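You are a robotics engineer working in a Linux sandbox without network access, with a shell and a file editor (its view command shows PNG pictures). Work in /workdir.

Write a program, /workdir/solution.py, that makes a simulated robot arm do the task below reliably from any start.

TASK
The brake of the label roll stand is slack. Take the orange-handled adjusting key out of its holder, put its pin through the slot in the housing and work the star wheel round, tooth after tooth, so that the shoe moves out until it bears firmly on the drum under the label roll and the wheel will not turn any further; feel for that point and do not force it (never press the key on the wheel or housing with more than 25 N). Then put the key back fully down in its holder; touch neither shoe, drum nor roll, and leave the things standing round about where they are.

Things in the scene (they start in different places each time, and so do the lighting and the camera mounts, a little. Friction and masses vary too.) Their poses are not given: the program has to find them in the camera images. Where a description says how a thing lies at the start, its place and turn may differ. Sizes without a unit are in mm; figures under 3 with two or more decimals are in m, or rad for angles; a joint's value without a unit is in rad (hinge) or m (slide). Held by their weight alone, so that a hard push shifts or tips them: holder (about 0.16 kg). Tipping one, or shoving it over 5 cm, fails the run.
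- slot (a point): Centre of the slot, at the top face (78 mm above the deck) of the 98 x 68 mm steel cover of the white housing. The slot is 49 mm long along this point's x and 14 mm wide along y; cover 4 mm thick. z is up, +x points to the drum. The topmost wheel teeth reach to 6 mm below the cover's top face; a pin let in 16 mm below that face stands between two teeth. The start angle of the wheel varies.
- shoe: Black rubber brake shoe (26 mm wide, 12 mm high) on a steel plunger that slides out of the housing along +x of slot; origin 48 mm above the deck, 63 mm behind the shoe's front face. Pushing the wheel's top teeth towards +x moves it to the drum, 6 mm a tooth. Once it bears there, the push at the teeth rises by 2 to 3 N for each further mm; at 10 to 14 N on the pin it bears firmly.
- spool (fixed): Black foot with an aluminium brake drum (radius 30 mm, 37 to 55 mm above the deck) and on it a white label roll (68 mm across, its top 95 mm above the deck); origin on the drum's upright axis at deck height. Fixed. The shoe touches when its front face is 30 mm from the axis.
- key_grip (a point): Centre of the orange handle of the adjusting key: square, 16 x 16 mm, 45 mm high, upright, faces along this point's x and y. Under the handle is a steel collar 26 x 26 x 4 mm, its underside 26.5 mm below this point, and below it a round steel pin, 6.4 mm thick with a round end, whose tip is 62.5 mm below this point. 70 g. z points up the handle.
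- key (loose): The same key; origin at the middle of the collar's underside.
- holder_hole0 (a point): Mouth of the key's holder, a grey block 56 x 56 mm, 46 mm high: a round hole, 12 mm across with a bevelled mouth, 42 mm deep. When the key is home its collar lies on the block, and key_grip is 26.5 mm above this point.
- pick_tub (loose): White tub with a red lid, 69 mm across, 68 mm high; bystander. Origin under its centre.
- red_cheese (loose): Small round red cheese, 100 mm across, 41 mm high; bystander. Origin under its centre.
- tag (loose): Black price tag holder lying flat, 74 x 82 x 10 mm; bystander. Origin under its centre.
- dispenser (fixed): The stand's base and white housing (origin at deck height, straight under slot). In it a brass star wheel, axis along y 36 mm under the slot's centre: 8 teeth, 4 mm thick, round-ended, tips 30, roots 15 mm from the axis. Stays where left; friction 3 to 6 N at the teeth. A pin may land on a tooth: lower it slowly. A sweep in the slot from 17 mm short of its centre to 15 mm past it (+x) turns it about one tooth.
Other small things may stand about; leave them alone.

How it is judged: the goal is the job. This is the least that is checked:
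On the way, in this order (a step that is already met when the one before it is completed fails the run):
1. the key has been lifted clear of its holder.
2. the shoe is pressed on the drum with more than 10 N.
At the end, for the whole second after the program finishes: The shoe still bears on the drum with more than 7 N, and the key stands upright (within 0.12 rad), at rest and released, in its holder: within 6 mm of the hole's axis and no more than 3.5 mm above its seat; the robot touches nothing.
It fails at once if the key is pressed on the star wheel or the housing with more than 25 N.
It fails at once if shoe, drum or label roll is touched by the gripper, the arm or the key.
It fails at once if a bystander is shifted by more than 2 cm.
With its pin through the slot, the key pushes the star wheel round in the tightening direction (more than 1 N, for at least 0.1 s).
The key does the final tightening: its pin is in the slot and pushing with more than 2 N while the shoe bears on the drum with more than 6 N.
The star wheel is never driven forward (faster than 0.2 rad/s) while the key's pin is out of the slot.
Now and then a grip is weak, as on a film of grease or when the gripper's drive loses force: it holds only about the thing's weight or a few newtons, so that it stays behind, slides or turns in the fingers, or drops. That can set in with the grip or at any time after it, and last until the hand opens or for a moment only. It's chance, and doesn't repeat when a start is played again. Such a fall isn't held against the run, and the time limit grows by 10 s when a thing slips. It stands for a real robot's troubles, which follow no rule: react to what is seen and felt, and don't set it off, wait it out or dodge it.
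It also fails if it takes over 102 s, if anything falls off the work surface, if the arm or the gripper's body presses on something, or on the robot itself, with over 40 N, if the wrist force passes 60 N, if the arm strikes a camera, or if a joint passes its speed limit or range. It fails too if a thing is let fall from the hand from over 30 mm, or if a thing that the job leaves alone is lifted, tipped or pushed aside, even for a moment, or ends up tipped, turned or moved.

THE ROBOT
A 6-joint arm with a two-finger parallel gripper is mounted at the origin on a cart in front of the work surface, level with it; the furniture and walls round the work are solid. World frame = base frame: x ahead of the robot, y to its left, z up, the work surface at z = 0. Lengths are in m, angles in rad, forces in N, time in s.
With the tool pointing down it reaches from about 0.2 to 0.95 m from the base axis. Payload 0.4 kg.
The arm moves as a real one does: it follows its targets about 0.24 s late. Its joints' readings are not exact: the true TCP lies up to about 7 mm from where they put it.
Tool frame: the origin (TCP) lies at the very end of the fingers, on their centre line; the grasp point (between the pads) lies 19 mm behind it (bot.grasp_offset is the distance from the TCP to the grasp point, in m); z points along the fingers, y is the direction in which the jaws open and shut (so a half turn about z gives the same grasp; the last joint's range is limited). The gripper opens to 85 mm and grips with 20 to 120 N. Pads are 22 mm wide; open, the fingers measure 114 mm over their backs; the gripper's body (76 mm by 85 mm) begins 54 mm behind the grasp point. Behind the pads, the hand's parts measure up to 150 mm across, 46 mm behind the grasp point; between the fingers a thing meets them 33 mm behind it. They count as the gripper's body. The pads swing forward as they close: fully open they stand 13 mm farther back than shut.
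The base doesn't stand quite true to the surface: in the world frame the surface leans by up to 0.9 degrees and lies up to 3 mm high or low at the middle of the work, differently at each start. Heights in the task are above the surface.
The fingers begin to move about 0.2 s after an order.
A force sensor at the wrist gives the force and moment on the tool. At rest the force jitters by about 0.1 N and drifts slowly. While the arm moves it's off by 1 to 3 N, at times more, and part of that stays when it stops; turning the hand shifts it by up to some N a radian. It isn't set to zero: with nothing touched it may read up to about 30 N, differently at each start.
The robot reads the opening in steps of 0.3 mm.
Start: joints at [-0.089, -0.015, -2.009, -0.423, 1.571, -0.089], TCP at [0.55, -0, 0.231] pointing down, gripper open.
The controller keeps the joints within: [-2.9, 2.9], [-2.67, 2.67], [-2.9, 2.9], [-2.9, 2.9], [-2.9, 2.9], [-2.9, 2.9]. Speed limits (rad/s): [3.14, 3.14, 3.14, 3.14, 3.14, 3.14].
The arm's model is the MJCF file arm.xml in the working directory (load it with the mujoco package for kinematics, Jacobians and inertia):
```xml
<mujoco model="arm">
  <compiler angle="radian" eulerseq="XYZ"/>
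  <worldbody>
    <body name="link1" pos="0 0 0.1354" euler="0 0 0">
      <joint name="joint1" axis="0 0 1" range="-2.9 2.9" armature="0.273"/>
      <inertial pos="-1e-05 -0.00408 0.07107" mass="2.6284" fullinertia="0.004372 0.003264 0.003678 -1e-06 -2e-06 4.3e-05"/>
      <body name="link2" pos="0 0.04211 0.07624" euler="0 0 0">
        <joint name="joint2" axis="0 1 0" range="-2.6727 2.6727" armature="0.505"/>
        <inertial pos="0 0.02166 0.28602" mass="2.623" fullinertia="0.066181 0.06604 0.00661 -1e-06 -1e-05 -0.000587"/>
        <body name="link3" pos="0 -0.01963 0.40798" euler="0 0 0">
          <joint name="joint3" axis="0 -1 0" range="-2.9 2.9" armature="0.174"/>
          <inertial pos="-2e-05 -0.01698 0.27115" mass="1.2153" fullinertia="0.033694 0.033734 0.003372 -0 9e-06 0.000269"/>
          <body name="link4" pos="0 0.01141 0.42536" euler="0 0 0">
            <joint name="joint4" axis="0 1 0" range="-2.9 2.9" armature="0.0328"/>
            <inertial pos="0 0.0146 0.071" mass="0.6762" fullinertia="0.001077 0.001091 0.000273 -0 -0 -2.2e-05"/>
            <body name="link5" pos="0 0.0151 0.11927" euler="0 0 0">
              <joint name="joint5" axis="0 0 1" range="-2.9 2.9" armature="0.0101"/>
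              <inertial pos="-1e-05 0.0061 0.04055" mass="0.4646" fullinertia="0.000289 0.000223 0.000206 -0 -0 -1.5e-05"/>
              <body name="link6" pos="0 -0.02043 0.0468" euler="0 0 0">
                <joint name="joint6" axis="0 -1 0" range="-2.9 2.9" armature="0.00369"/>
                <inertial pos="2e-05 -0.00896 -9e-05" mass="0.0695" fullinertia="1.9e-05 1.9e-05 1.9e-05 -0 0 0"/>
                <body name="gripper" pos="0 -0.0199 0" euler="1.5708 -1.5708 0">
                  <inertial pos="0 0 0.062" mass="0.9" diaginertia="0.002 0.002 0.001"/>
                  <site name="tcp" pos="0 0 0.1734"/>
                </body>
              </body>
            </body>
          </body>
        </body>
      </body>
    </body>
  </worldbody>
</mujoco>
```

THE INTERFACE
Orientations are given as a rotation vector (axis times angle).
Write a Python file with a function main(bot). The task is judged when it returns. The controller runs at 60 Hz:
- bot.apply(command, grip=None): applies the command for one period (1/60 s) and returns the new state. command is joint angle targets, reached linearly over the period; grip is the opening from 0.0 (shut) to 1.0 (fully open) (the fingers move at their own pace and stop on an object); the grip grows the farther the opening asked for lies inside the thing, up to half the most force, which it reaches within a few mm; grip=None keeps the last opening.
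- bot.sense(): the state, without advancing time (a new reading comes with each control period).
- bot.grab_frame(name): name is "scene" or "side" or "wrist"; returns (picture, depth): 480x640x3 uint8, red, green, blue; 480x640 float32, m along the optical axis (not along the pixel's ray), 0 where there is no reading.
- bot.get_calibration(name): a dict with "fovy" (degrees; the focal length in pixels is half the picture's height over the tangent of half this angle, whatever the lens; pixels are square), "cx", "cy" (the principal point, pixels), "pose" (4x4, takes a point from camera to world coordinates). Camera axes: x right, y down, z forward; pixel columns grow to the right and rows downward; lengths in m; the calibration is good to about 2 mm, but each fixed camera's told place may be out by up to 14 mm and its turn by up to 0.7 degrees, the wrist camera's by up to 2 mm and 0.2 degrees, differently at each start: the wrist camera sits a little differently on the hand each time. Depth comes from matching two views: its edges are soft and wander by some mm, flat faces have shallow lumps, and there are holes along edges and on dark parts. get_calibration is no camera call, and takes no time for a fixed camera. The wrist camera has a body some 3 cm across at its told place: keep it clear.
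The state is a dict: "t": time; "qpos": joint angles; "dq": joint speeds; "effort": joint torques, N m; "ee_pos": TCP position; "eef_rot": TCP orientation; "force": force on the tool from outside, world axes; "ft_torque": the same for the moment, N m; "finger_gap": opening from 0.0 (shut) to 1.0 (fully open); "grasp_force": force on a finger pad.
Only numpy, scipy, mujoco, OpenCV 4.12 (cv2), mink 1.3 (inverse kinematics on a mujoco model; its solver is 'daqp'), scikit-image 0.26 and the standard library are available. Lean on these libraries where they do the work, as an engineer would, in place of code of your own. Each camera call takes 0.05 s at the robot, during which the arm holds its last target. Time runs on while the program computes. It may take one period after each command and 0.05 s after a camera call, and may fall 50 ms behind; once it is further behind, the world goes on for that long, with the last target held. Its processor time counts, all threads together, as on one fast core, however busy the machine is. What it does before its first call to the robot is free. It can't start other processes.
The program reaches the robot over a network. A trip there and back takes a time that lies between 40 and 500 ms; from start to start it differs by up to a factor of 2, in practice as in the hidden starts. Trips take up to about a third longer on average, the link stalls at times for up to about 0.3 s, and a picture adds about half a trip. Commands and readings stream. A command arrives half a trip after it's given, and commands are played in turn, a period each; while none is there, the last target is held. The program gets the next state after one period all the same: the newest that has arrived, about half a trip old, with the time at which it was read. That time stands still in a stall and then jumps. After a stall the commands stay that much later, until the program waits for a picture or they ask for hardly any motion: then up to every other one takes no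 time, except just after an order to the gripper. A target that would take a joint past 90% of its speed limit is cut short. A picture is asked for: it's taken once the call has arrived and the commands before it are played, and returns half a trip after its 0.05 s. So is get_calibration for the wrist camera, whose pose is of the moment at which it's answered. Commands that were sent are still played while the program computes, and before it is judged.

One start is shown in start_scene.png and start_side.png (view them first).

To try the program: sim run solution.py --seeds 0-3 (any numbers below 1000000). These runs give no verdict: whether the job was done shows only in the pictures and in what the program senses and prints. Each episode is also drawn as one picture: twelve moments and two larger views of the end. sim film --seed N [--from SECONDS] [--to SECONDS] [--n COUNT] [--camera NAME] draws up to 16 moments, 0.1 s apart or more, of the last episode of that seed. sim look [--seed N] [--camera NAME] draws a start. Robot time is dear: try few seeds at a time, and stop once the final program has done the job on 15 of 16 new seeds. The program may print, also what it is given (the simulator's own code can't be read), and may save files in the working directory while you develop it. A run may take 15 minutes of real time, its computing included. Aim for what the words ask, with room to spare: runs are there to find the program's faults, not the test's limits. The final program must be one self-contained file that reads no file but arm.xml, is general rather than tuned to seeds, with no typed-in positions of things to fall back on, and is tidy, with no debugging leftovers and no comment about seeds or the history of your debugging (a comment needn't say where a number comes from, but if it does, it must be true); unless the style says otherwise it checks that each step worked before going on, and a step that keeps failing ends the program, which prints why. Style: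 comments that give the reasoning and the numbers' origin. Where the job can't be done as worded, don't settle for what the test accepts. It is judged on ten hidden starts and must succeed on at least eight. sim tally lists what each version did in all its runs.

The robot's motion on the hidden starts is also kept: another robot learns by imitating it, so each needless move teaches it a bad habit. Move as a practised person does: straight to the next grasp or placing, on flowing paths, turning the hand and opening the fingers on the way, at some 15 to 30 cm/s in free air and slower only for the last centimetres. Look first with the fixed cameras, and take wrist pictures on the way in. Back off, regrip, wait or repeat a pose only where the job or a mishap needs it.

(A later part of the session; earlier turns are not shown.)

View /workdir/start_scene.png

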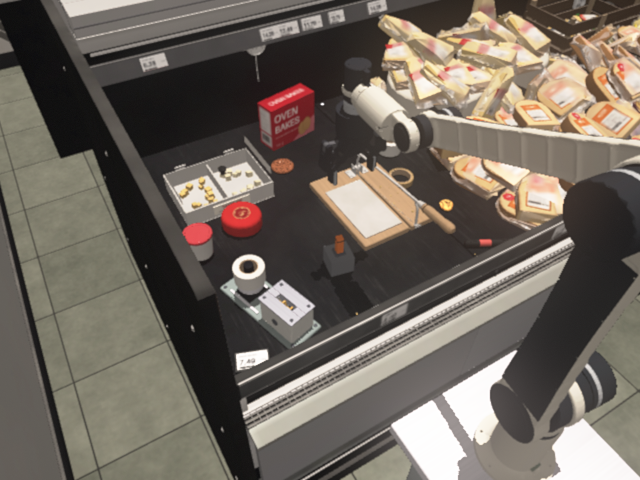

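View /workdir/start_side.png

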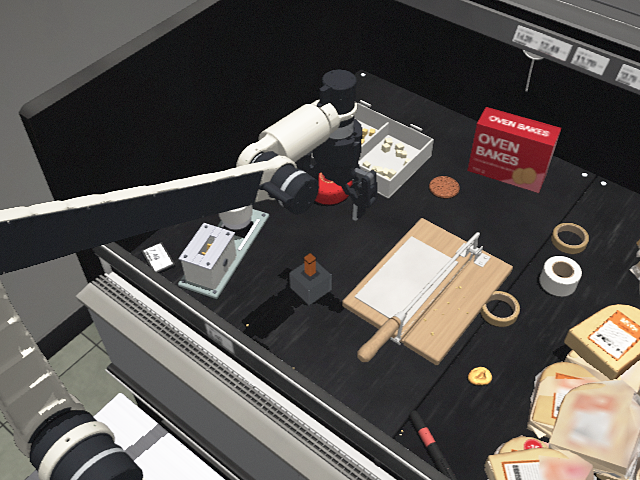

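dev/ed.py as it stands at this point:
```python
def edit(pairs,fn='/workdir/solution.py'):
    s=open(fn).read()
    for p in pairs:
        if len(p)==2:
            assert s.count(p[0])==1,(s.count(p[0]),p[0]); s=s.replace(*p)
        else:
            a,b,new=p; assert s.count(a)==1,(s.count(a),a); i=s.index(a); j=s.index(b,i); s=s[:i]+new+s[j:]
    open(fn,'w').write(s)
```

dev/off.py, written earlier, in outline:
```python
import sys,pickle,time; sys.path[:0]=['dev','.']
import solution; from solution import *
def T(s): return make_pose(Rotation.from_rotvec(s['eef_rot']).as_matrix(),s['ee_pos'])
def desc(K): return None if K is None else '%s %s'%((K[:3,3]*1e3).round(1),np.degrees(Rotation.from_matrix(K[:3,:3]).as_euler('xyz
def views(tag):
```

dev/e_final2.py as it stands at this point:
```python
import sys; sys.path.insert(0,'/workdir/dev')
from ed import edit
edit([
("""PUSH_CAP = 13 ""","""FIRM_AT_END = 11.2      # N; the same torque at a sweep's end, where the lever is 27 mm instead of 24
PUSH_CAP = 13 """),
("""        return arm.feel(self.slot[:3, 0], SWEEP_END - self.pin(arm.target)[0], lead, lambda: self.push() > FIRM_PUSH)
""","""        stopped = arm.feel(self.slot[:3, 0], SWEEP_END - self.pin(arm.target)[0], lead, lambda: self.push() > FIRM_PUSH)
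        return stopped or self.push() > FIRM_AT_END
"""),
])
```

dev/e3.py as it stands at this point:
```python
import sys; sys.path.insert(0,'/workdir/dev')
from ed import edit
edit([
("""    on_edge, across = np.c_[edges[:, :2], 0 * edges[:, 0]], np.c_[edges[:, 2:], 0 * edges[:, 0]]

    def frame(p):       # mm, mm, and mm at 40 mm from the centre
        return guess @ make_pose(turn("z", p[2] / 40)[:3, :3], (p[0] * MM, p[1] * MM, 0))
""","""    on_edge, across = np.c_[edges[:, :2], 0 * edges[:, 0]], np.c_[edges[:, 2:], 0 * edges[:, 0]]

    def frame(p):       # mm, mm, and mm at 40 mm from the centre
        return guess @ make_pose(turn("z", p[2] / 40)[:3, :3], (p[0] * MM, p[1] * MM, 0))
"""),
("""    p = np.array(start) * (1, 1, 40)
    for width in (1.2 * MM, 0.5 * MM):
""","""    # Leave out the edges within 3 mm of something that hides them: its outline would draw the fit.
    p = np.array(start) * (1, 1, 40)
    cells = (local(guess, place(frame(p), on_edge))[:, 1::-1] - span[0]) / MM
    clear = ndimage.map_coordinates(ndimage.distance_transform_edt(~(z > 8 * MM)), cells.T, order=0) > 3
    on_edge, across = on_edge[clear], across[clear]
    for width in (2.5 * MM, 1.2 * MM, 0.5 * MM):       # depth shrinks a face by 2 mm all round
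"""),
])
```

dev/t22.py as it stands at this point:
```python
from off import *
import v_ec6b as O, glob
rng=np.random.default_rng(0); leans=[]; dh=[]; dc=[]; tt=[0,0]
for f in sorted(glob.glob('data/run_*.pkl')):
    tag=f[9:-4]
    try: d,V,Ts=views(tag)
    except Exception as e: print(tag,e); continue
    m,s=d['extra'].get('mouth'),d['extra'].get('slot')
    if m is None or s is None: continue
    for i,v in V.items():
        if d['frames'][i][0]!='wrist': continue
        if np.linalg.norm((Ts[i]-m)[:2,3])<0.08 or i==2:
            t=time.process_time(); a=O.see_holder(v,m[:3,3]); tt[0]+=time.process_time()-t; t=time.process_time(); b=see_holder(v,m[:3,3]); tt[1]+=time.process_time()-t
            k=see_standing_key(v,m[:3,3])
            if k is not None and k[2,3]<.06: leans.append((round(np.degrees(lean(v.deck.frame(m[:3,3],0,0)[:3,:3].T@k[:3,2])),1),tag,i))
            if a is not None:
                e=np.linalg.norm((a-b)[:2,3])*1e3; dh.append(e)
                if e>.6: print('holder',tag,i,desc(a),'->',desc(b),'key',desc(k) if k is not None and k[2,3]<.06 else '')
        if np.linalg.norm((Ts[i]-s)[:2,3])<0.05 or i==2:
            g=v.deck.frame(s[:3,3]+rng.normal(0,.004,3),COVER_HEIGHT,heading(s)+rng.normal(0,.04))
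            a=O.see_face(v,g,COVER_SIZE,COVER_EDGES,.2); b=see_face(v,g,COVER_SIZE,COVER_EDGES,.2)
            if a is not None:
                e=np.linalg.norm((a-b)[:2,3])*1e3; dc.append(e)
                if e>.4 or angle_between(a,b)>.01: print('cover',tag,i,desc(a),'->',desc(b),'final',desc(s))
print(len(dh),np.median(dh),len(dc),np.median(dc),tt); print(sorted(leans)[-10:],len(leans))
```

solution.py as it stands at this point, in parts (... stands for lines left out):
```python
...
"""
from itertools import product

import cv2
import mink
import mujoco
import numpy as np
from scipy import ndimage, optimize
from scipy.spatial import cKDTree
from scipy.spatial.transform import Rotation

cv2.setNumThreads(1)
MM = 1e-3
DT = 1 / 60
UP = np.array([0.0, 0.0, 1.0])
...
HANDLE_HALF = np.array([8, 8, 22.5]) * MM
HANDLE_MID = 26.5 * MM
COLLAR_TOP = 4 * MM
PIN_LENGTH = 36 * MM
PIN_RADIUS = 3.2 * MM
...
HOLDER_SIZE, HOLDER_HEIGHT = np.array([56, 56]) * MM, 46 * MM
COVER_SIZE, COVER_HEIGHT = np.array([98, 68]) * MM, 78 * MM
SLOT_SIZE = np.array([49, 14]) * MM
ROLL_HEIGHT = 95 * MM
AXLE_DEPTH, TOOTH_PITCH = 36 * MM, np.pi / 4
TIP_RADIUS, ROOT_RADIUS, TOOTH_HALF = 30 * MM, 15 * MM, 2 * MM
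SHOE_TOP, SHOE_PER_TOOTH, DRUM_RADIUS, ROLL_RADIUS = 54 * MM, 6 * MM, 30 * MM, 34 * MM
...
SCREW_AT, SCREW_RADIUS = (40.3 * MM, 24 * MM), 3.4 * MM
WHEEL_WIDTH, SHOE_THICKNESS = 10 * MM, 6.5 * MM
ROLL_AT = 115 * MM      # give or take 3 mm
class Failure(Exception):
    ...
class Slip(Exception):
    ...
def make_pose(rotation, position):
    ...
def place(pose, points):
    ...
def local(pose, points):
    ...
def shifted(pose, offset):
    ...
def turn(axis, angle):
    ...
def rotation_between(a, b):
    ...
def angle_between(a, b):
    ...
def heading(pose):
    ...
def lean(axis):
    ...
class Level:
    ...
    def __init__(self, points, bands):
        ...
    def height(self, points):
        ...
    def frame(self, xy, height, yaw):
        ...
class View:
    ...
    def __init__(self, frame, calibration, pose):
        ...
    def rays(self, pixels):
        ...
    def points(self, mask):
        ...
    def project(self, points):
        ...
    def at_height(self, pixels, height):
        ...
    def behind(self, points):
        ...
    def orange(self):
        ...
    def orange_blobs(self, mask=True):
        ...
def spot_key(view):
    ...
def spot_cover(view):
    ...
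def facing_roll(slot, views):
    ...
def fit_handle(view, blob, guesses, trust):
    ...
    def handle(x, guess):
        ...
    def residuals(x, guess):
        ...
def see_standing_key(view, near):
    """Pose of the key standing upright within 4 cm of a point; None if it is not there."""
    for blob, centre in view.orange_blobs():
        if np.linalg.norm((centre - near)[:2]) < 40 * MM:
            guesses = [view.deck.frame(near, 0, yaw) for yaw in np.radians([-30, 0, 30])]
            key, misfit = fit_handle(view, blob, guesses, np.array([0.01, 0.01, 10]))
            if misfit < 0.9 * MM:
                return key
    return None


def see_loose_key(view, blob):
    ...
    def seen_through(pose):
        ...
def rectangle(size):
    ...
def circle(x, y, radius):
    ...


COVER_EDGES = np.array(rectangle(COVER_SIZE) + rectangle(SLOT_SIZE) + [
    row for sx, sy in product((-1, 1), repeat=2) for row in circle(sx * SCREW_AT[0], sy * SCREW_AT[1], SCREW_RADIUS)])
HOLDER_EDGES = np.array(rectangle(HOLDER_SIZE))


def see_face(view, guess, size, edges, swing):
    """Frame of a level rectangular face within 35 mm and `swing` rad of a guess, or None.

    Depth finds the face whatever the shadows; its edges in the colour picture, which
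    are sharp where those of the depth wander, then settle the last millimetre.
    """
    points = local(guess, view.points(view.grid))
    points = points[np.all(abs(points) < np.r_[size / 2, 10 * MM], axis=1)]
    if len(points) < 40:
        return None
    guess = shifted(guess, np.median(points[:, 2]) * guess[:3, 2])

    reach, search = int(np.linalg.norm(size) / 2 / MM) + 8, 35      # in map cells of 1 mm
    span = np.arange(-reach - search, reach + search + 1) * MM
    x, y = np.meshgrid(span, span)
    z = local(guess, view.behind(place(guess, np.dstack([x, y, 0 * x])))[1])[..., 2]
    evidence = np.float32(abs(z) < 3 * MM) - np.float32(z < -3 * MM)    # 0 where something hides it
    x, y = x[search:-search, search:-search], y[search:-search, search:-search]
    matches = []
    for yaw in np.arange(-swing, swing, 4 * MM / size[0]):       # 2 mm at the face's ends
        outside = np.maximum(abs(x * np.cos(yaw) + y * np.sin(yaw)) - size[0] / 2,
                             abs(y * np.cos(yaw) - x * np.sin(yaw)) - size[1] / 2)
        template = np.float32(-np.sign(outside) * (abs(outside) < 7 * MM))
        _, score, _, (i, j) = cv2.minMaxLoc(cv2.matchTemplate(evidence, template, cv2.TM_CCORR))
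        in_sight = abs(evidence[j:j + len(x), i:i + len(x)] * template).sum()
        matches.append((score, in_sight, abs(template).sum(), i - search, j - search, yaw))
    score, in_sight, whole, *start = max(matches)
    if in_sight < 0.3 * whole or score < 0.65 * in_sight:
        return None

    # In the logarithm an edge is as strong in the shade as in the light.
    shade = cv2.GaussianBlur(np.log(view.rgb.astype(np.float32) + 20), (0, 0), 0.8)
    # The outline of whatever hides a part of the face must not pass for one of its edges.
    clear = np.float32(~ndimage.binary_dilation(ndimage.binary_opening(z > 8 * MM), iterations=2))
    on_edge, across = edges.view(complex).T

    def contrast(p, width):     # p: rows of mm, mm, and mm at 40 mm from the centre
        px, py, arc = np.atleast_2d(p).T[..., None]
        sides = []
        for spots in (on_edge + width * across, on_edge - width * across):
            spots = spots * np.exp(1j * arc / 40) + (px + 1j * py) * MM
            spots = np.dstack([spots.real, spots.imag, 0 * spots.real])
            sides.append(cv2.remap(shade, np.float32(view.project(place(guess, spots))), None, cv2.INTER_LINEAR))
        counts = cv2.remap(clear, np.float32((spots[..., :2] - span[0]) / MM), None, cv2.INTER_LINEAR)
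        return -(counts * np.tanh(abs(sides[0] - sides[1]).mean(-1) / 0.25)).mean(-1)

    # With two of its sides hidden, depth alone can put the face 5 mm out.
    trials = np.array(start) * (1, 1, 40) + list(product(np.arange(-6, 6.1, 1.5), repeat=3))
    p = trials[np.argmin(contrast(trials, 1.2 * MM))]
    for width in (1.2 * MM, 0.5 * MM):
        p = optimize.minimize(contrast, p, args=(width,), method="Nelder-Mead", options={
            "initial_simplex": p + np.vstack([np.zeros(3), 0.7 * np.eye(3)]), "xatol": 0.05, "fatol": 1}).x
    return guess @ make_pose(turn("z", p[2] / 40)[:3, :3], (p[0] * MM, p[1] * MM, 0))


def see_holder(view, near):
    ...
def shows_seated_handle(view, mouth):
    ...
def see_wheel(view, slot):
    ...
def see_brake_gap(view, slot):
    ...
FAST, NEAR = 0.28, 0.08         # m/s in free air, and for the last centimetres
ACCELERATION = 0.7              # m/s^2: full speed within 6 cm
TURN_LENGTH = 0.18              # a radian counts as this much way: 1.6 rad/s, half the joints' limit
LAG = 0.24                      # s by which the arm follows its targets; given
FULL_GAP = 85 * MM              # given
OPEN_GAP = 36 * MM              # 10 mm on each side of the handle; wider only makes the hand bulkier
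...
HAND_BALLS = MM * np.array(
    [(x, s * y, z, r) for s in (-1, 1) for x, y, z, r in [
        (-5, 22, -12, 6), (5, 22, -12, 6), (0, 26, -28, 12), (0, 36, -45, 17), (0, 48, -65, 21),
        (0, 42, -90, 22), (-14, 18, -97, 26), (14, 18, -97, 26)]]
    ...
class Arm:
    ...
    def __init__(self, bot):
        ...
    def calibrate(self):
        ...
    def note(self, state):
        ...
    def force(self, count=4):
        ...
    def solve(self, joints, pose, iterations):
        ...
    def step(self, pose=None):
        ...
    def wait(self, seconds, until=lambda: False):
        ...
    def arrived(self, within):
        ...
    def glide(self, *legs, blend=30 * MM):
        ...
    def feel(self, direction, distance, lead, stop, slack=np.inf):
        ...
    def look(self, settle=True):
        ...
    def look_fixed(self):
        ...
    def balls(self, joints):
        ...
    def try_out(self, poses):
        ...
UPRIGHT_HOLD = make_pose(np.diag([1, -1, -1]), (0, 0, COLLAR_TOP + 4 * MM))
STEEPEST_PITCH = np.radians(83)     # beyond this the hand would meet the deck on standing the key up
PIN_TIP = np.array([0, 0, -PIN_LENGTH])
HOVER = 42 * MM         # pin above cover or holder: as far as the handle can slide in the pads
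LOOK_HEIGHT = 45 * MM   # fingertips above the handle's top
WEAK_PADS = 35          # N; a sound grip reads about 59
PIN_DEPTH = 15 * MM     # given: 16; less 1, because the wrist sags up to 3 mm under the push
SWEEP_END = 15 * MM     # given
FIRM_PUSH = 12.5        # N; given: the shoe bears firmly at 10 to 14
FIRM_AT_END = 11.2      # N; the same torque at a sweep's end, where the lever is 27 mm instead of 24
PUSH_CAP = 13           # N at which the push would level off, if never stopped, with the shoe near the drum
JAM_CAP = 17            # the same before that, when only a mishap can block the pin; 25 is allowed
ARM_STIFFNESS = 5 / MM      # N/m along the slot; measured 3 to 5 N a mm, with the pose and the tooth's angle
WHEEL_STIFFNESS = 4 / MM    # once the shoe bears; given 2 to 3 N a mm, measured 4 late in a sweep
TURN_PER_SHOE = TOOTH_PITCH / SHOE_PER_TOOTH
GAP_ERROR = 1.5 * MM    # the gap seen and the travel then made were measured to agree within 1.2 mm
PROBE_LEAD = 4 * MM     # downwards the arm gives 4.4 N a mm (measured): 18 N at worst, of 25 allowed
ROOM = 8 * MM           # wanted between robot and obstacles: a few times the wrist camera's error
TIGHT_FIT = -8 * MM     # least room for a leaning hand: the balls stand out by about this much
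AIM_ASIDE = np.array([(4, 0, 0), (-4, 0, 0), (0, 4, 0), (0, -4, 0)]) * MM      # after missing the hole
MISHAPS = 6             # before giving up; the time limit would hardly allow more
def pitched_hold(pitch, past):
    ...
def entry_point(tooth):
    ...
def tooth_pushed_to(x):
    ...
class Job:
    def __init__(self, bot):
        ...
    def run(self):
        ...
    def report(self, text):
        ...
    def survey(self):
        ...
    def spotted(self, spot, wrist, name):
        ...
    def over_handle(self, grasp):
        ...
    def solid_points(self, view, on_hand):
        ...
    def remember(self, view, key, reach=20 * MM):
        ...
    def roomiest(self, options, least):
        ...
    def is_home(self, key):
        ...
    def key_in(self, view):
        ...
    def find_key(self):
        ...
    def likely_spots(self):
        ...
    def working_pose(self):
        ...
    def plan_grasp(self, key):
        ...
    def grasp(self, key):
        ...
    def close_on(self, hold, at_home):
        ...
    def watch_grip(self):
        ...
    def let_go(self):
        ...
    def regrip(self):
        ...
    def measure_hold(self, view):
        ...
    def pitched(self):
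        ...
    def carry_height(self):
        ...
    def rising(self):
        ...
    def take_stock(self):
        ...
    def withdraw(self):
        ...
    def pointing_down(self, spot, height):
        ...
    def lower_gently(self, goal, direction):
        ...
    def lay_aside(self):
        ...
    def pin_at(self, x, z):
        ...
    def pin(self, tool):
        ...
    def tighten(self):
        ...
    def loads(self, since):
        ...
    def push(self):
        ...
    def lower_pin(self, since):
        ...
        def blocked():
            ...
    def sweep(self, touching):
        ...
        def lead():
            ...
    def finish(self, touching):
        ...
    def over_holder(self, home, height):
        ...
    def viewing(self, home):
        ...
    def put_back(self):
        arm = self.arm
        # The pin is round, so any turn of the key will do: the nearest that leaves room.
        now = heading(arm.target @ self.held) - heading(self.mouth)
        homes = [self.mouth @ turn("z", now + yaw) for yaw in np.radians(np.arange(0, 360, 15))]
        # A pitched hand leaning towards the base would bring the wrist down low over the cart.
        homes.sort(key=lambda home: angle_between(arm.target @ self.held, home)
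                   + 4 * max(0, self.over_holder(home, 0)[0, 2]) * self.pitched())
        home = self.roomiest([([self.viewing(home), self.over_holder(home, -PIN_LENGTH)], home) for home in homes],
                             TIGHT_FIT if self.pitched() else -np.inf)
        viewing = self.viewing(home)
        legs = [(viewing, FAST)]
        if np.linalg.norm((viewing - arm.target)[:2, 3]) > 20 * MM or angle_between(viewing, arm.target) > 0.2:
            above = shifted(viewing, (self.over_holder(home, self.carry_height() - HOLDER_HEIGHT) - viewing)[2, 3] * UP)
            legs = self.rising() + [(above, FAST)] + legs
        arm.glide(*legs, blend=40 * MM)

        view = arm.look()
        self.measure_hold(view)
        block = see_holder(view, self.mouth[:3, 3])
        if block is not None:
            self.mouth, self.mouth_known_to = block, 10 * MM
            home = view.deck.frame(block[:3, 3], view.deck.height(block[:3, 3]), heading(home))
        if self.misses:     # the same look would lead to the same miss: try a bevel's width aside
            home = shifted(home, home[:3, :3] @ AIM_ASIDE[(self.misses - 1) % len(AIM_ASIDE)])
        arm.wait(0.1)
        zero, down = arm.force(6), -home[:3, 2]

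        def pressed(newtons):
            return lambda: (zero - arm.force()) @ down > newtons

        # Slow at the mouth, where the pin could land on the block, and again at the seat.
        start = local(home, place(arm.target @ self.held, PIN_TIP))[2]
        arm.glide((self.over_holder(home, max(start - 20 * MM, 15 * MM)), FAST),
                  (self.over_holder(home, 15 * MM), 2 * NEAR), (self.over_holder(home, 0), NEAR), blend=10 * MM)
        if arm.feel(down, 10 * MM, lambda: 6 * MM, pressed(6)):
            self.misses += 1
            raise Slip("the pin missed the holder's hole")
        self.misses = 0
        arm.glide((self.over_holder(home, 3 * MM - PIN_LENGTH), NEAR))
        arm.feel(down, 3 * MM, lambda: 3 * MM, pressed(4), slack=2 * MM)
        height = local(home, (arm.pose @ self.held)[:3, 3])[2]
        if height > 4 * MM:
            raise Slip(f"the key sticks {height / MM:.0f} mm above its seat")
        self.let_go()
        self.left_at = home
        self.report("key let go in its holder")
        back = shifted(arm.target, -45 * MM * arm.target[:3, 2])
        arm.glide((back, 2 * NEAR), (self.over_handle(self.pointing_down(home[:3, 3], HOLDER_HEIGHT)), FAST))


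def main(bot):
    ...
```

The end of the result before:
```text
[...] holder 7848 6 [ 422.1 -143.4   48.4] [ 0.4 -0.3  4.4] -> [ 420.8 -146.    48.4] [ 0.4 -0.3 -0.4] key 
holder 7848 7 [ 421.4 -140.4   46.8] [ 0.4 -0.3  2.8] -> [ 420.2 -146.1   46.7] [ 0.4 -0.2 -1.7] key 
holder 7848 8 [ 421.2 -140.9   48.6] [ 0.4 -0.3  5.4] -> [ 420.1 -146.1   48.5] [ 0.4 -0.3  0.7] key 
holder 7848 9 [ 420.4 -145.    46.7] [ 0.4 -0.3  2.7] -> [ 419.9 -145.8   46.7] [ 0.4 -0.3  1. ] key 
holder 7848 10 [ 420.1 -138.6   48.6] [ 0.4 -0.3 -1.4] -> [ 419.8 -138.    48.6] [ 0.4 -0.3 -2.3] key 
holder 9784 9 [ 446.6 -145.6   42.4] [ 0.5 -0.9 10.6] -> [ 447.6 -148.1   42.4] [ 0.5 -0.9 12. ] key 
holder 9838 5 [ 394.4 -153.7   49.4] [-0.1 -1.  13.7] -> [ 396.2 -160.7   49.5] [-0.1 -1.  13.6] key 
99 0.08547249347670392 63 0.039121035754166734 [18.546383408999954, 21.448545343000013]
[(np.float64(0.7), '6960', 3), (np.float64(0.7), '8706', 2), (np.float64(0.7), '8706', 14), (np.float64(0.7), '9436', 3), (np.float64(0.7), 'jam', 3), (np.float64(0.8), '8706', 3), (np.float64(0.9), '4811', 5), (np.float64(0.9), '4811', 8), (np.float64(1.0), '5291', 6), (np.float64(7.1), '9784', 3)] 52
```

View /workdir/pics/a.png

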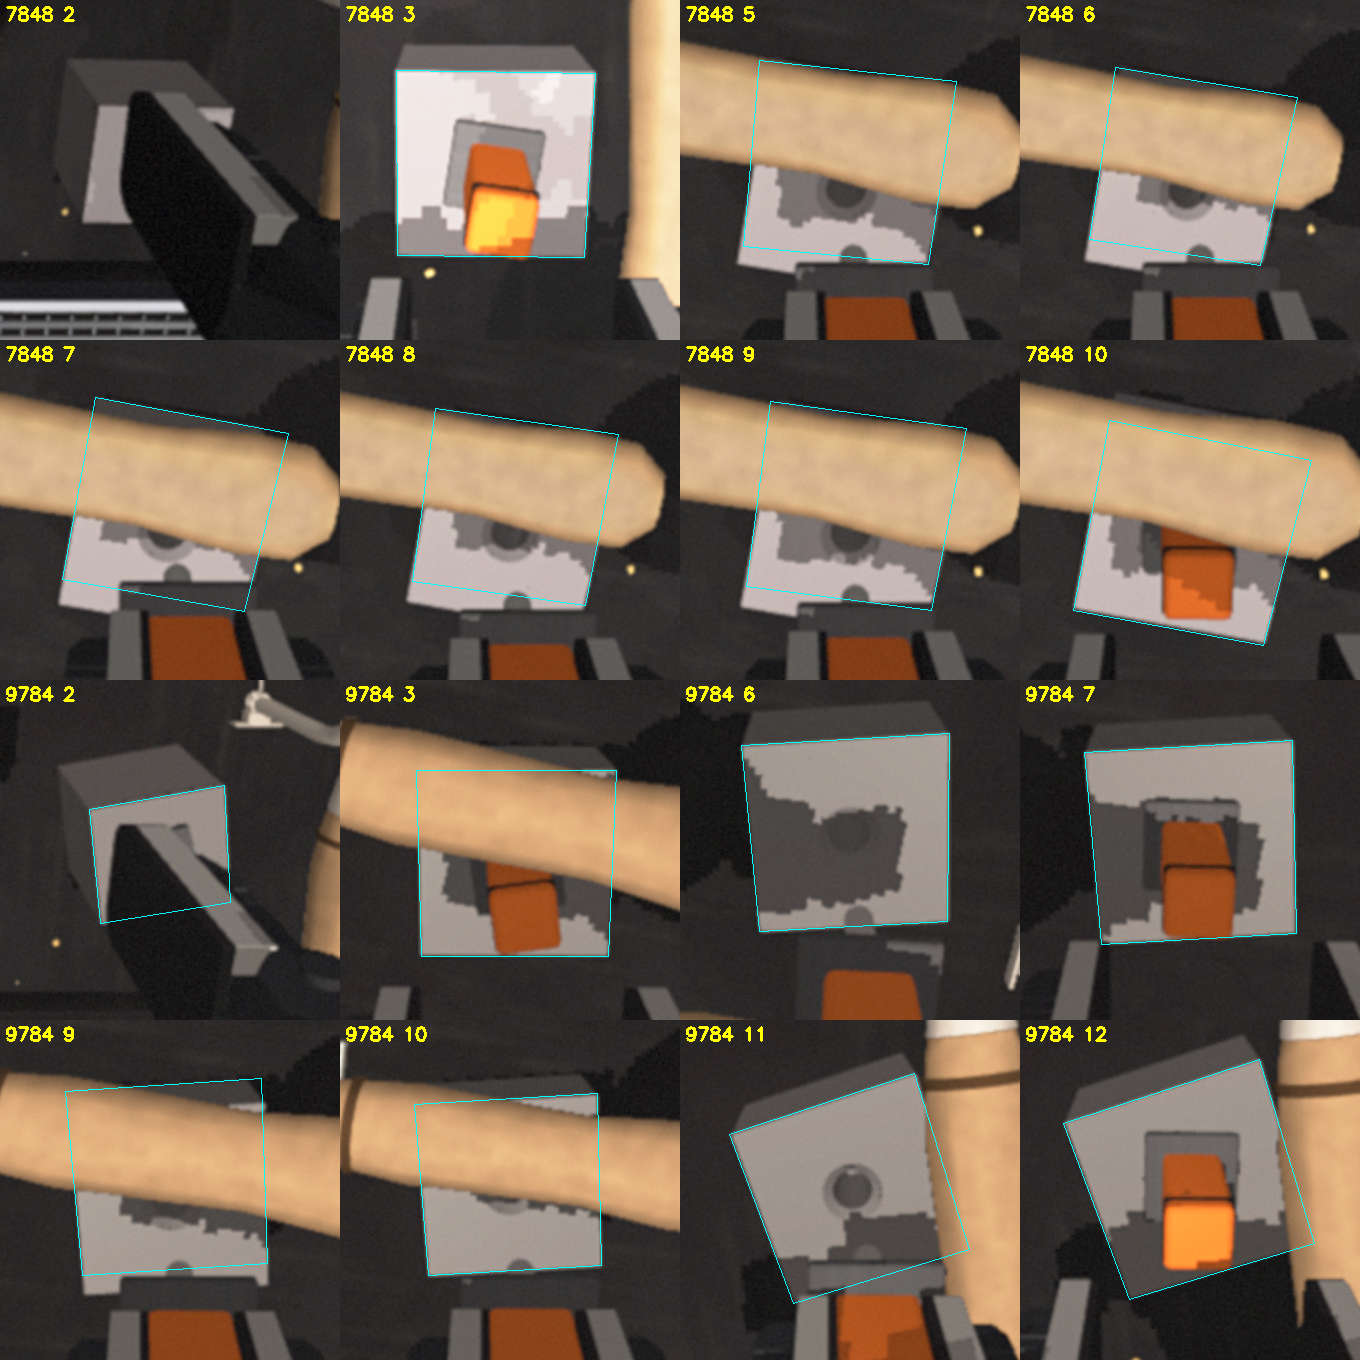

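```bash
cd /workdir && cp dev/v_ec6b.py solution.py && cat > dev/e5.py <<'EOF'
import sys; sys.path.insert(0,'/workdir/dev')
from ed import edit
edit([
("    evidence = np.float32(abs(z) < 3 * MM)","    # In the logarithm an edge is as strong","""    below, above = z < -3 * MM, ndimage.binary_opening(z > 3 * MM)
    level = ndimage.binary_opening(abs(z) < 3 * MM)
    level = ndimage.binary_dilation(level, mask=~above)       # depth shrinks a face by a mm or two
    evidence = np.float32(level) - (below & ~level)     # 0 where something hides it
    x, y = x[search:-search, search:-search], y[search:-search, search:-search]
    matches = []
    for yaw in np.arange(-swing, swing, 4 * MM / size[0]):       # 2 mm at the face's ends
        outside = np.maximum(abs(x * np.cos(yaw) + y * np.sin(yaw)) - size[0] / 2,
                             abs(y * np.cos(yaw) - x * np.sin(yaw)) - size[1] / 2)
        template = np.float32(-np.sign(outside) * (abs(outside) < 7 * MM))
        _, score, _, (i, j) = cv2.minMaxLoc(cv2.matchTemplate(evidence, template, cv2.TM_CCORR)
                                            - K * cv2.matchTemplate(abs(evidence), abs(template), cv2.TM_CCORR))
        in_sight = abs(evidence[j:j + len(x), i:i + len(x)] * template).sum()
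        matches.append((score, in_sight, abs(template).sum(), i - search, j - search, yaw))
    score, in_sight, whole, *start = max(matches)
    score += K * in_sight
    DBG[:] = [place(guess, (start[0]*MM, start[1]*MM, 0)), score / in_sight, in_sight / whole]
    if in_sight < 0.3 * whole or score < 0.65 * in_sight:
        return None

"""),
("def see_face(","K = 0.7\nDBG=[]\ndef see_face("),
])
EOF
python dev/e5.py; cat > dev/t23.py <<'EOF'
from off import *
for tag,ii in (('7848',(3,5,6,7,8,9,10)),('9784',(2,3,6,9,10,11)),('9767',(3,5)),('9838',(3,5)),('4377',(5,7,9))):
    d,V,Ts=views(tag); m=d['extra']['mouth']
    for i in ii:
        out=[]
        for K in (0,.5,.7,.85):
            solution.K=K; b=see_holder(V[i],m[:3,3]); out.append('%s->%s %.2f %.2f'%((DBG[0][:2]*1e3).round(1),None if b is None else (b[:2,3]*1e3).round(1),DBG[1],DBG[2]))
        print(tag,i,' | '.join(out))
EOF
python dev/t23.py
```

```text
7848 3 [ 422.5 -140. ]->[ 422.  -139.8] 0.90 0.91 | [ 422.5 -140. ]->[ 422.  -139.8] 0.90 0.91 | [ 422.5 -140. ]->[ 422.  -139.8] 0.90 0.91 | [ 422.5 -140. ]->[ 422.  -139.8] 0.90 0.91
7848 5 [ 421.5 -146. ]->[ 421.5 -145.8] 0.81 0.44 | [ 423.5 -144. ]->[ 421.5 -145.8] 0.88 0.39 | [ 422.5 -143. ]->[ 421.5 -145.8] 0.90 0.37 | [ 421.5 -140. ]->None 0.95 0.28
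7848 6 [ 424.5 -144. ]->[ 422.  -143.5] 0.83 0.43 | [ 423.5 -143. ]->[ 422.1 -143.4] 0.90 0.38 | [ 423.5 -142. ]->[ 422.  -143.5] 0.92 0.36 | [ 421.5 -140. ]->[ 422.1 -143.4] 0.94 0.31
7848 7 [ 421.5 -143. ]->[ 421.4 -140.4] 0.92 0.33 | [ 421.5 -142. ]->[ 421.4 -140.3] 0.96 0.32 | [ 421.5 -142. ]->[ 421.4 -140.3] 0.96 0.32 | [ 421.5 -142. ]->[ 421.4 -140.3] 0.96 0.32
7848 8 [ 420.5 -145. ]->[ 419.3 -145.2] 0.78 0.47 | [ 422.5 -142. ]->[ 421.1 -140.9] 0.89 0.40 | [ 420.5 -140. ]->[ 421.2 -140.9] 0.94 0.33 | [ 420.5 -139. ]->[ 421.2 -140.9] 0.95 0.31
7848 9 [ 420.5 -146. ]->[ 420.4 -145. ] 0.79 0.43 | [ 422.5 -143. ]->[ 420.4 -145. ] 0.90 0.36 | [ 422.5 -142. ]->[ 420.4 -144.9] 0.92 0.34 | [ 420.5 -140. ]->None 0.95 0.28
7848 10 [ 419.5 -140. ]->[ 420.1 -138.6] 0.92 0.44 | [ 419.5 -140. ]->[ 420.1 -138.6] 0.92 0.44 | [ 420.5 -140. ]->[ 420.1 -138.6] 0.93 0.42 | [ 420.5 -140. ]->[ 420.1 -138.6] 0.93 0.42
9784 2 [ 446.3 -139.8]->[ 443.9 -141. ] 0.90 0.63 | [ 446.3 -139.8]->[ 443.9 -141. ] 0.90 0.63 | [ 446.3 -139.8]->[ 443.9 -141. ] 0.90 0.63 | [ 446.3 -139.8]->[ 443.9 -141. ] 0.90 0.63
9784 3 [ 444.3 -140.8]->[ 444.2 -140.8] 0.93 0.48 | [ 444.3 -141.8]->[ 444.2 -140.7] 0.93 0.47 | [ 444.3 -141.8]->[ 444.2 -140.7] 0.93 0.47 | [ 444.3 -141.8]->[ 444.2 -140.7] 0.93 0.47
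9784 6 [ 445.3 -139.8]->[ 445.4 -141.3] 0.90 0.88 | [ 445.3 -139.8]->[ 445.4 -141.3] 0.90 0.88 | [ 445.3 -139.8]->[ 445.4 -141.3] 0.90 0.88 | [ 445.3 -139.8]->[ 445.4 -141.3] 0.90 0.88
9784 9 [ 444.3 -146.8]->[ 446.6 -145.7] 0.78 0.45 | [ 446.3 -142.8]->[ 445.9 -141.7] 0.92 0.37 | [ 446.3 -142.8]->[ 445.9 -141.7] 0.92 0.37 | [ 444.3 -140.8]->[ 446.  -141.7] 0.94 0.32
9784 10 [ 448.3 -147.8]->[ 446.9 -146. ] 0.90 0.47 | [ 448.3 -146.8]->[ 447. -146.] 0.93 0.45 | [ 448.3 -146.8]->[ 447. -146.] 0.93 0.45 | [ 448.3 -146.8]->[ 447. -146.] 0.93 0.45
9784 11 [ 446.3 -144.8]->[ 445.7 -144.9] 0.92 0.55 | [ 446.3 -144.8]->[ 445.7 -144.9] 0.92 0.55 | [ 446.3 -145.8]->[ 445.8 -144.9] 0.93 0.53 | [ 446.3 -145.8]->[ 445.8 -144.9] 0.93 0.53
9767 3 [ 414.1 -123.6]->[ 413.7 -122.8] 0.94 0.62 | [ 414.1 -123.6]->[ 413.7 -122.8] 0.94 0.62 | [ 414.1 -123.6]->[ 413.7 -122.8] 0.94 0.62 | [ 414.1 -123.6]->[ 413.7 -122.8] 0.94 0.62
9767 5 [ 413.1 -115.6]->[ 412.8 -118.6] 0.84 0.57 | [ 413.1 -117.6]->[ 412.8 -118.6] 0.87 0.54 | [ 413.1 -123.6]->[ 413.  -122.6] 0.92 0.48 | [ 413.1 -123.6]->[ 413.  -122.6] 0.92 0.48
9838 3 [ 396.9 -155.3]->[ 396.3 -155.5] 0.92 0.60 | [ 397.9 -155.3]->[ 396.3 -155.5] 0.93 0.60 | [ 397.9 -155.3]->[ 396.3 -155.5] 0.93 0.60 | [ 397.9 -155.3]->[ 396.3 -155.5] 0.93 0.60
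9838 5 [ 394.9 -154.3]->[ 394.4 -153.7] 0.91 0.60 | [ 394.9 -154.3]->[ 394.4 -153.7] 0.91 0.60 | [ 394.9 -154.3]->[ 394.4 -153.7] 0.91 0.60 | [ 394.9 -154.3]->[ 394.4 -153.7] 0.91 0.60
4377 5 [489.6  53.3]->[490.3  53.8] 0.92 0.76 | [489.6  53.3]->[490.3  53.8] 0.92 0.76 | [489.6  53.3]->[490.3  53.8] 0.92 0.76 | [489.6  53.3]->[490.3  53.8] 0.92 0.76
4377 7 [492.6  54.3]->[491.7  54.7] 0.94 0.74 | [492.6  54.3]->[491.7  54.7] 0.94 0.74 | [492.6  54.3]->[491.7  54.7] 0.94 0.74 | [492.6  54.3]->[491.7  54.7] 0.94 0.74
4377 9 [493.6  55.3]->[492.9  54.6] 0.91 0.74 | [493.6  55.3]->[492.9  54.6] 0.91 0.74 | [493.6  55.3]->[492.9  54.6] 0.91 0.74 | [493.6  55.3]->[492.9  54.6] 0.91 0.74
```

```bash
cd /workdir && cat > dev/e6.py <<'EOF'
import sys; sys.path.insert(0,'/workdir/dev')
from ed import edit
edit([
("""    p = np.array(start) * (1, 1, 40)
""","""    # Leave out the edges that something hides or stands close to: its outline would draw the fit.
    p = np.array(start) * (1, 1, 40)
    cells = (local(guess, place(frame(p), on_edge))[:, 1::-1] - span[0]) / MM
    clear = ~ndimage.map_coordinates(ndimage.binary_dilation(above, iterations=3), cells.T, order=0)
    on_edge, across = on_edge[clear], across[clear]
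"""),
("in_sight < 0.3 * whole","in_sight < 0.25 * whole"),
])
EOF
python dev/e6.py; python dev/t23.py | head -15
sed -i 's/            if a is not None:/            if (a is None)!=(b is None): print("NONE",tag,i,desc(a),desc(b),desc(m),desc(s))\n            elif a is not None:/' dev/t22.py; python dev/t22.py
```

```text
7848 3 [ 422.5 -140. ]->[ 422.1 -139.8] 0.90 0.91 | [ 422.5 -140. ]->[ 422.1 -139.8] 0.90 0.91 | [ 422.5 -140. ]->[ 422.1 -139.8] 0.90 0.91 | [ 422.5 -140. ]->[ 422.1 -139.8] 0.90 0.91
7848 5 [ 421.5 -146. ]->[ 421.7 -139.3] 0.81 0.44 | [ 423.5 -144. ]->[ 421.7 -139.9] 0.88 0.39 | [ 422.5 -143. ]->[ 421.6 -139.9] 0.90 0.37 | [ 421.5 -140. ]->[ 420.5 -137.8] 0.95 0.28
7848 6 [ 424.5 -144. ]->[ 423.3 -140.8] 0.83 0.43 | [ 423.5 -143. ]->[ 421.6 -139.2] 0.90 0.38 | [ 423.5 -142. ]->[ 421.6 -139.3] 0.92 0.36 | [ 421.5 -140. ]->[ 420.9 -138.3] 0.94 0.31
7848 7 [ 421.5 -143. ]->[ 421.8 -139.9] 0.92 0.33 | [ 421.5 -142. ]->[ 421.5 -139.5] 0.96 0.32 | [ 421.5 -142. ]->[ 421.5 -139.5] 0.96 0.32 | [ 421.5 -142. ]->[ 421.5 -139.5] 0.96 0.32
7848 8 [ 420.5 -145. ]->[ 419.4 -143.6] 0.78 0.47 | [ 422.5 -142. ]->[ 420.6 -139.3] 0.89 0.40 | [ 420.5 -140. ]->[ 419.7 -137.7] 0.94 0.33 | [ 420.5 -139. ]->[ 419.6 -137.4] 0.95 0.31
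7848 9 [ 420.5 -146. ]->[ 419.1 -146.4] 0.79 0.43 | [ 422.5 -143. ]->[ 420.3 -138.9] 0.90 0.36 | [ 422.5 -142. ]->[ 420.3 -138.9] 0.92 0.34 | [ 420.5 -140. ]->[ 419.3 -137.5] 0.95 0.28
7848 10 [ 419.5 -140. ]->[ 419.8 -138.5] 0.92 0.44 | [ 419.5 -140. ]->[ 419.8 -138.5] 0.92 0.44 | [ 420.5 -140. ]->[ 419.8 -138.6] 0.93 0.42 | [ 420.5 -140. ]->[ 419.8 -138.6] 0.93 0.42
9784 2 [ 446.3 -139.8]->[ 443.9 -141. ] 0.90 0.63 | [ 446.3 -139.8]->[ 443.9 -141. ] 0.90 0.63 | [ 446.3 -139.8]->[ 443.9 -141. ] 0.90 0.63 | [ 446.3 -139.8]->[ 443.9 -141. ] 0.90 0.63
9784 3 [ 444.3 -140.8]->[ 444.1 -140.8] 0.93 0.48 | [ 444.3 -141.8]->[ 444.1 -140.7] 0.93 0.47 | [ 444.3 -141.8]->[ 444.1 -140.7] 0.93 0.47 | [ 444.3 -141.8]->[ 444.1 -140.7] 0.93 0.47
9784 6 [ 445.3 -139.8]->[ 445.4 -141.3] 0.90 0.88 | [ 445.3 -139.8]->[ 445.4 -141.3] 0.90 0.88 | [ 445.3 -139.8]->[ 445.4 -141.3] 0.90 0.88 | [ 445.3 -139.8]->[ 445.4 -141.3] 0.90 0.88
9784 9 [ 444.3 -146.8]->[ 445.8 -141.7] 0.78 0.45 | [ 446.3 -142.8]->[ 446.  -141.5] 0.92 0.37 | [ 446.3 -142.8]->[ 446.  -141.5] 0.92 0.37 | [ 444.3 -140.8]->[ 445.9 -141.3] 0.94 0.32
9784 10 [ 448.3 -147.8]->[ 446.9 -146.2] 0.90 0.47 | [ 448.3 -146.8]->[ 447.  -146.1] 0.93 0.45 | [ 448.3 -146.8]->[ 447.  -146.1] 0.93 0.45 | [ 448.3 -146.8]->[ 447.  -146.1] 0.93 0.45
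9784 11 [ 446.3 -144.8]->[ 445.6 -145.1] 0.92 0.55 | [ 446.3 -144.8]->[ 445.6 -145.1] 0.92 0.55 | [ 446.3 -145.8]->[ 445.6 -145.1] 0.93 0.53 | [ 446.3 -145.8]->[ 445.6 -145.1] 0.93 0.53
9767 3 [ 414.1 -123.6]->[ 413.7 -123.1] 0.94 0.62 | [ 414.1 -123.6]->[ 413.7 -123.1] 0.94 0.62 | [ 414.1 -123.6]->[ 413.7 -123.1] 0.94 0.62 | [ 414.1 -123.6]->[ 413.7 -123.1] 0.94 0.62
9767 5 [ 413.1 -115.6]->[ 413.  -122.4] 0.84 0.57 | [ 413.1 -117.6]->[ 412.8 -118.8] 0.87 0.54 | [ 413.1 -123.6]->[ 413.  -123.1] 0.92 0.48 | [ 413.1 -123.6]->[ 413.  -123.1] 0.92 0.48
holder 7848 5 [ 421.5 -145.8   46. ] [ 0.5 -0.2  2.2] -> [ 421.6 -139.9   46. ] [ 0.5 -0.2  2.1] key 
holder 7848 6 [ 422.1 -143.4   48.4] [ 0.4 -0.3  4.4] -> [ 421.6 -139.3   48.4] [ 0.4 -0.3  1.7] key 
holder 7848 7 [ 421.4 -140.4   46.8] [ 0.4 -0.3  2.8] -> [ 421.5 -139.5   46.8] [ 0.4 -0.3  2.1] key 
holder 7848 8 [ 421.2 -140.9   48.6] [ 0.4 -0.3  5.4] -> [ 419.7 -137.7   48.6] [ 0.4 -0.3 -1.5] key 
holder 7848 9 [ 420.4 -145.    46.7] [ 0.4 -0.3  2.7] -> [ 420.3 -138.9   46.7] [ 0.4 -0.3  1.4] key 
holder 9767 5 [ 412.8 -118.6   48.1] [0.4 0.1 2.4] -> [ 413.  -123.1   48.1] [0.4 0.1 2.3] key 
holder 9784 9 [ 446.6 -145.6   42.4] [ 0.5 -0.9 10.6] -> [ 446.  -141.5   42.5] [ 0.5 -0.9 11.7] key 
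99 0.08216659355820757 63 0.03524875851945151 [22.054295788000026, 40.956032912]
[(np.float64(0.7), '6960', 3), (np.float64(0.7), '8706', 2), (np.float64(0.7), '8706', 14), (np.float64(0.7), '9436', 3), (np.float64(0.7), 'jam', 3), (np.float64(0.8), '8706', 3), (np.float64(0.9), '4811', 5), (np.float64(0.9), '4811', 8), (np.float64(1.0), '5291', 6), (np.float64(7.1), '9784', 3)] 52
```

```bash
cd /workdir && cat > dev/e7.py <<'EOF'
import sys; sys.path.insert(0,'/workdir/dev')
from ed import edit
edit([
("K = 0.7\nDBG=[]\n",""),
("    below, above = z < -3 * MM,","    # In the logarithm an edge is as strong","""    above = ndimage.binary_opening(z > 3 * MM)
    level = ndimage.binary_dilation(ndimage.binary_opening(abs(z) < 3 * MM), mask=~above)   # depth shrinks a face
    evidence = np.float32(level) - ((z < -3 * MM) & ~level)     # 0 where something hides it
    x, y = x[search:-search, search:-search], y[search:-search, search:-search]
    matches = []
    for yaw in np.arange(-swing, swing, 4 * MM / size[0]):       # 2 mm at the face's ends
        outside = np.maximum(abs(x * np.cos(yaw) + y * np.sin(yaw)) - size[0] / 2,
                             abs(y * np.cos(yaw) - x * np.sin(yaw)) - size[1] / 2)
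        template = np.float32(-np.sign(outside) * (abs(outside) < 7 * MM))
        agreement = cv2.matchTemplate(evidence, template, cv2.TM_CCORR)
        in_sight = cv2.matchTemplate(abs(evidence), abs(template), cv2.TM_CCORR)
        # A good match agrees to 0.9. Only what exceeds 0.7 counts, or else the match of
        # a half-hidden face would slide towards the half that shows.
        _, score, _, (i, j) = cv2.minMaxLoc(agreement - 0.7 * in_sight)
        matches.append((score, in_sight[j, i] / abs(template).sum(), i - search, j - search, yaw))
    score, share_in_sight, *start = max(matches)
    if score <= 0 or share_in_sight < 0.25:
        return None

"""),
("""            if misfit < 0.9 * MM:
                return key
""","""            # A handle that is partly hidden can fit well too, but only as if it leant.
            if misfit < 0.9 * MM and lean(guesses[0][:3, :3].T @ key[:3, 2]) < 0.04:
                return key
"""),
("""        if block is not None:
            self.mouth, self.mouth_known_to = block, 10 * MM
            home = view.deck.frame(block[:3, 3], view.deck.height(block[:3, 3]), heading(home))
        if self.misses:     # the same look would lead to the same miss: try a bevel's width aside
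            home =""","""        moved = block is not None and np.linalg.norm((block - self.mouth)[:2, 3]) > 3 * MM
        if block is not None:
            self.mouth, self.mouth_known_to = block, 10 * MM
            home = view.deck.frame(block[:3, 3], view.deck.height(block[:3, 3]), heading(home))
        if self.misses and not moved:       # the same aim would miss again: try a bevel's width aside
            home ="""),
])
EOF
python dev/e7.py; awk 'length>120{print FILENAME": "FNR}' solution.py; python dev/t22.py; cat > dev/t24.py <<'EOF'
from off import *
import cProfile
d,V,Ts=views('7848'); m=d['extra']['mouth']
cProfile.run('see_holder(V[5],m[:3,3])',sort='tottime')
EOF
python dev/t24.py | head -14
```

```text
holder 7848 5 [ 421.5 -145.8   46. ] [ 0.5 -0.2  2.2] -> [ 421.6 -139.9   46. ] [ 0.5 -0.2  2.1] key 
holder 7848 6 [ 422.1 -143.4   48.4] [ 0.4 -0.3  4.4] -> [ 421.6 -139.3   48.4] [ 0.4 -0.3  1.7] key 
holder 7848 7 [ 421.4 -140.4   46.8] [ 0.4 -0.3  2.8] -> [ 421.5 -139.5   46.8] [ 0.4 -0.3  2.1] key 
holder 7848 8 [ 421.2 -140.9   48.6] [ 0.4 -0.3  5.4] -> [ 419.7 -137.7   48.6] [ 0.4 -0.3 -1.5] key 
holder 7848 9 [ 420.4 -145.    46.7] [ 0.4 -0.3  2.7] -> [ 420.3 -138.9   46.7] [ 0.4 -0.3  1.4] key 
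holder 9767 5 [ 412.8 -118.6   48.1] [0.4 0.1 2.4] -> [ 413.  -123.1   48.1] [0.4 0.1 2.3] key 
holder 9784 9 [ 446.6 -145.6   42.4] [ 0.5 -0.9 10.6] -> [ 446.  -141.5   42.5] [ 0.5 -0.9 11.7] key 
99 0.08216659355820757 63 0.03524875851945151 [21.16913870800002, 39.47490224700004]
[(np.float64(0.7), '4880', 3), (np.float64(0.7), '6960', 3), (np.float64(0.7), '8706', 2), (np.float64(0.7), '8706', 14), (np.float64(0.7), '9436', 3), (np.float64(0.7), 'jam', 3), (np.float64(0.8), '8706', 3), (np.float64(0.9), '4811', 5), (np.float64(0.9), '4811', 8), (np.float64(1.0), '5291', 6)] 51
         9527 function calls (9511 primitive calls) in 0.399 seconds

   Ordered by: internal time

   ncalls  tottime  percall  cumtime  percall filename:lineno(function)
       44    0.338    0.008    0.338    0.008 {matchTemplate}
        1    0.013    0.013    0.398    0.398 solution.py:347(see_face)
        1    0.004    0.004    0.004    0.004 {GaussianBlur}
      112    0.003    0.000    0.005    0.000 solution.py:82(turn)
      371    0.002    0.000    0.002    0.000 {method 'reduce' of 'numpy.ufunc' objects}
        2    0.002    0.001    0.002    0.001 solution.py:143(rays)
        2    0.002    0.001    0.020    0.010 _optimize.py:700(_minimize_neldermead)
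      113    0.002    0.000    0.002    0.000 {method 'astype' of 'numpy.ndarray' objects}
      244    0.002    0.000    0.002    0.000 {built-in method builtins.abs}
Traceback (most recent call last):
  File "/workdir/dev/t24.py", line 4, in <module>
    cProfile.run('see_holder(V[5],m[:3,3])',sort='tottime')
    ~~~~~~~~~~~~^^^^^^^^^^^^^^^^^^^^^^^^^^^^^^^^^^^^^^^^^^^
BrokenPipeError: [Errno 32] Broken pipe
```

```bash
cd /workdir && cat > dev/e8.py <<'EOF'
import sys; sys.path.insert(0,'/workdir/dev')
from ed import edit
edit([
("from scipy import ndimage, optimize","from scipy import ndimage, optimize, signal"),
("cv2.matchTemplate(evidence, template, cv2.TM_CCORR)",'signal.correlate(evidence, template, "valid", "fft")'),
("cv2.matchTemplate(abs(evidence), abs(template), cv2.TM_CCORR)",'signal.correlate(abs(evidence), abs(template), "valid", "fft")'),
("if score <= 0 or","if score < 1 or"),
])
EOF
python dev/e8.py; python dev/t22.py | cut -c1-150; sed -n 346,406p solution.py; python dev/replay.py 7848 9784 2>&1 | tail -20
```

```text
holder 7848 5 [ 421.5 -145.8   46. ] [ 0.5 -0.2  2.2] -> [ 421.6 -139.9   46. ] [ 0.5 -0.2  2.1] key 
holder 7848 6 [ 422.1 -143.4   48.4] [ 0.4 -0.3  4.4] -> [ 421.6 -139.3   48.4] [ 0.4 -0.3  1.7] key 
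holder 7848 7 [ 421.4 -140.4   46.8] [ 0.4 -0.3  2.8] -> [ 421.5 -139.5   46.8] [ 0.4 -0.3  2.1] key 
holder 7848 8 [ 421.2 -140.9   48.6] [ 0.4 -0.3  5.4] -> [ 419.7 -137.7   48.6] [ 0.4 -0.3 -1.5] key 
holder 7848 9 [ 420.4 -145.    46.7] [ 0.4 -0.3  2.7] -> [ 420.3 -138.9   46.7] [ 0.4 -0.3  1.4] key 
holder 9767 5 [ 412.8 -118.6   48.1] [0.4 0.1 2.4] -> [ 413.  -123.1   48.1] [0.4 0.1 2.3] key 
holder 9784 9 [ 446.6 -145.6   42.4] [ 0.5 -0.9 10.6] -> [ 446.  -141.5   42.5] [ 0.5 -0.9 11.7] key 
99 0.08216659355820757 63 0.03524875851945151 [22.134252706999987, 10.419617134000001]
[(np.float64(0.7), '4880', 3), (np.float64(0.7), '6960', 3), (np.float64(0.7), '8706', 2), (np.float64(0.7), '8706', 14), (np.float64(0.7), '9436', 3)

def see_face(view, guess, size, edges, swing):
    """Frame of a level rectangular face within 35 mm and `swing` rad of a guess, or None.

    Depth finds the face whatever the shadows; its edges in the colour picture, which
    are sharp where those of the depth wander, then settle the last millimetre.
    """
    points = local(guess, view.points(view.grid))
    points = points[np.all(abs(points) < np.r_[size / 2, 10 * MM], axis=1)]
    if len(points) < 40:
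        return None
    guess = shifted(guess, np.median(points[:, 2]) * guess[:3, 2])

    reach, search = int(np.linalg.norm(size) / 2 / MM) + 8, 35      # in map cells of 1 mm
    span = np.arange(-reach - search, reach + search + 1) * MM
    x, y = np.meshgrid(span, span)
    z = local(guess, view.behind(place(guess, np.dstack([x, y, 0 * x])))[1])[..., 2]
    above = ndimage.binary_opening(z > 3 * MM)
    level = ndimage.binary_dilation(ndimage.binary_opening(abs(z) < 3 * MM), mask=~above)   # depth shrinks a face
    evidence = np.float32(level) - ((z < -3 * MM) & ~level)     # 0 where something hides it
    x, y = x[search:-search, search:-search], y[search:-search, search:-search]
    matches = []
    for yaw in np.arange(-swing, swing, 4 * MM / size[0]):       # 2 mm at the face's ends
        outside = np.maximum(abs(x * np.cos(yaw) + y * np.sin(yaw)) - size[0] / 2,
                             abs(y * np.cos(yaw) - x * np.sin(yaw)) - size[1] / 2)
        template = np.float32(-np.sign(outside) * (abs(outside) < 7 * MM))
        agreement = signal.correlate(evidence, template, "valid", "fft")
        in_sight = signal.correlate(abs(evidence), abs(template), "valid", "fft")
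        # A good match agrees to 0.9. Only what exceeds 0.7 counts, or else the match of
        # a half-hidden face would slide towards the half that shows.
        _, score, _, (i, j) = cv2.minMaxLoc(agreement - 0.7 * in_sight)
        matches.append((score, in_sight[j, i] / abs(template).sum(), i - search, j - search, yaw))
    score, share_in_sight, *start = max(matches)
    if score < 1 or share_in_sight < 0.25:
        return None

    # In the logarithm an edge is as strong in the shade as in the light.
    shade = cv2.GaussianBlur(np.log(view.rgb.astype(np.float32) + 20), (0, 0), 0.8)
    on_edge, across = np.c_[edges[:, :2], 0 * edges[:, 0]], np.c_[edges[:, 2:], 0 * edges[:, 0]]

    def frame(p):       # mm, mm, and mm at 40 mm from the centre
        return guess @ make_pose(turn("z", p[2] / 40)[:3, :3], (p[0] * MM, p[1] * MM, 0))

    def contrast(p, width):
        pixels = view.project(place(frame(p), [on_edge + width * across, on_edge - width * across]))
        sides = cv2.remap(shade, pixels.astype(np.float32), None, cv2.INTER_LINEAR)
        return -np.tanh(abs(sides[0] - sides[1]).mean(-1) / 0.25).mean()

    # Leave out the edges that something hides or stands close to: its outline would draw the fit.
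    p = np.array(start) * (1, 1, 40)
    cells = (local(guess, place(frame(p), on_edge))[:, 1::-1] - span[0]) / MM
    clear = ~ndimage.map_coordinates(ndimage.binary_dilation(above, iterations=3), cells.T, order=0)
    on_edge, across = on_edge[clear], across[clear]
    for width in (1.2 * MM, 0.5 * MM):
        p = optimize.minimize(contrast, p, args=(width,), method="Nelder-Mead", options={
            "initial_simplex": p + np.vstack([np.zeros(3), 0.7 * np.eye(3)]), "xatol": 0.05, "fatol": 1}).x
    return frame(p)


def see_holder(view, near):
    """Frame of the holder's mouth, or None."""
7848

 survey [ 422.4 -138.7  144.6] [-179.5   -0.2   -1.2] slot [462.9 145.9  81.5] [ 0.5 -0.3  8.9] final [462.3 148.9  81. ] [ 0.6 -0.3  9. ]
  6.1 s  key gripped
 grasp [ 421.6 -140.2   55.1] [-179.9    0.4  -99.8] front 0.355
 back [ 421.3 -140.9  145. ] [-179.7    0.4  -81.1] 0.18
9784

 survey [ 443.7 -141.1  140.7] [-178.9    0.6  -78.9] slot [526.1 108.6  79.6] [ 0.4 -1.2 23. ] final [526.9 108.8  79.3] [ 0.4 -1.1 22.9]
  5.1 s  key gripped
 grasp [ 446.2 -136.7   51.2] [-178.3    1.5  -78.9] front 0.355
 back [ 444.  -139.5  141.1] [-178.4    1.6  -81.9] 0.18
```

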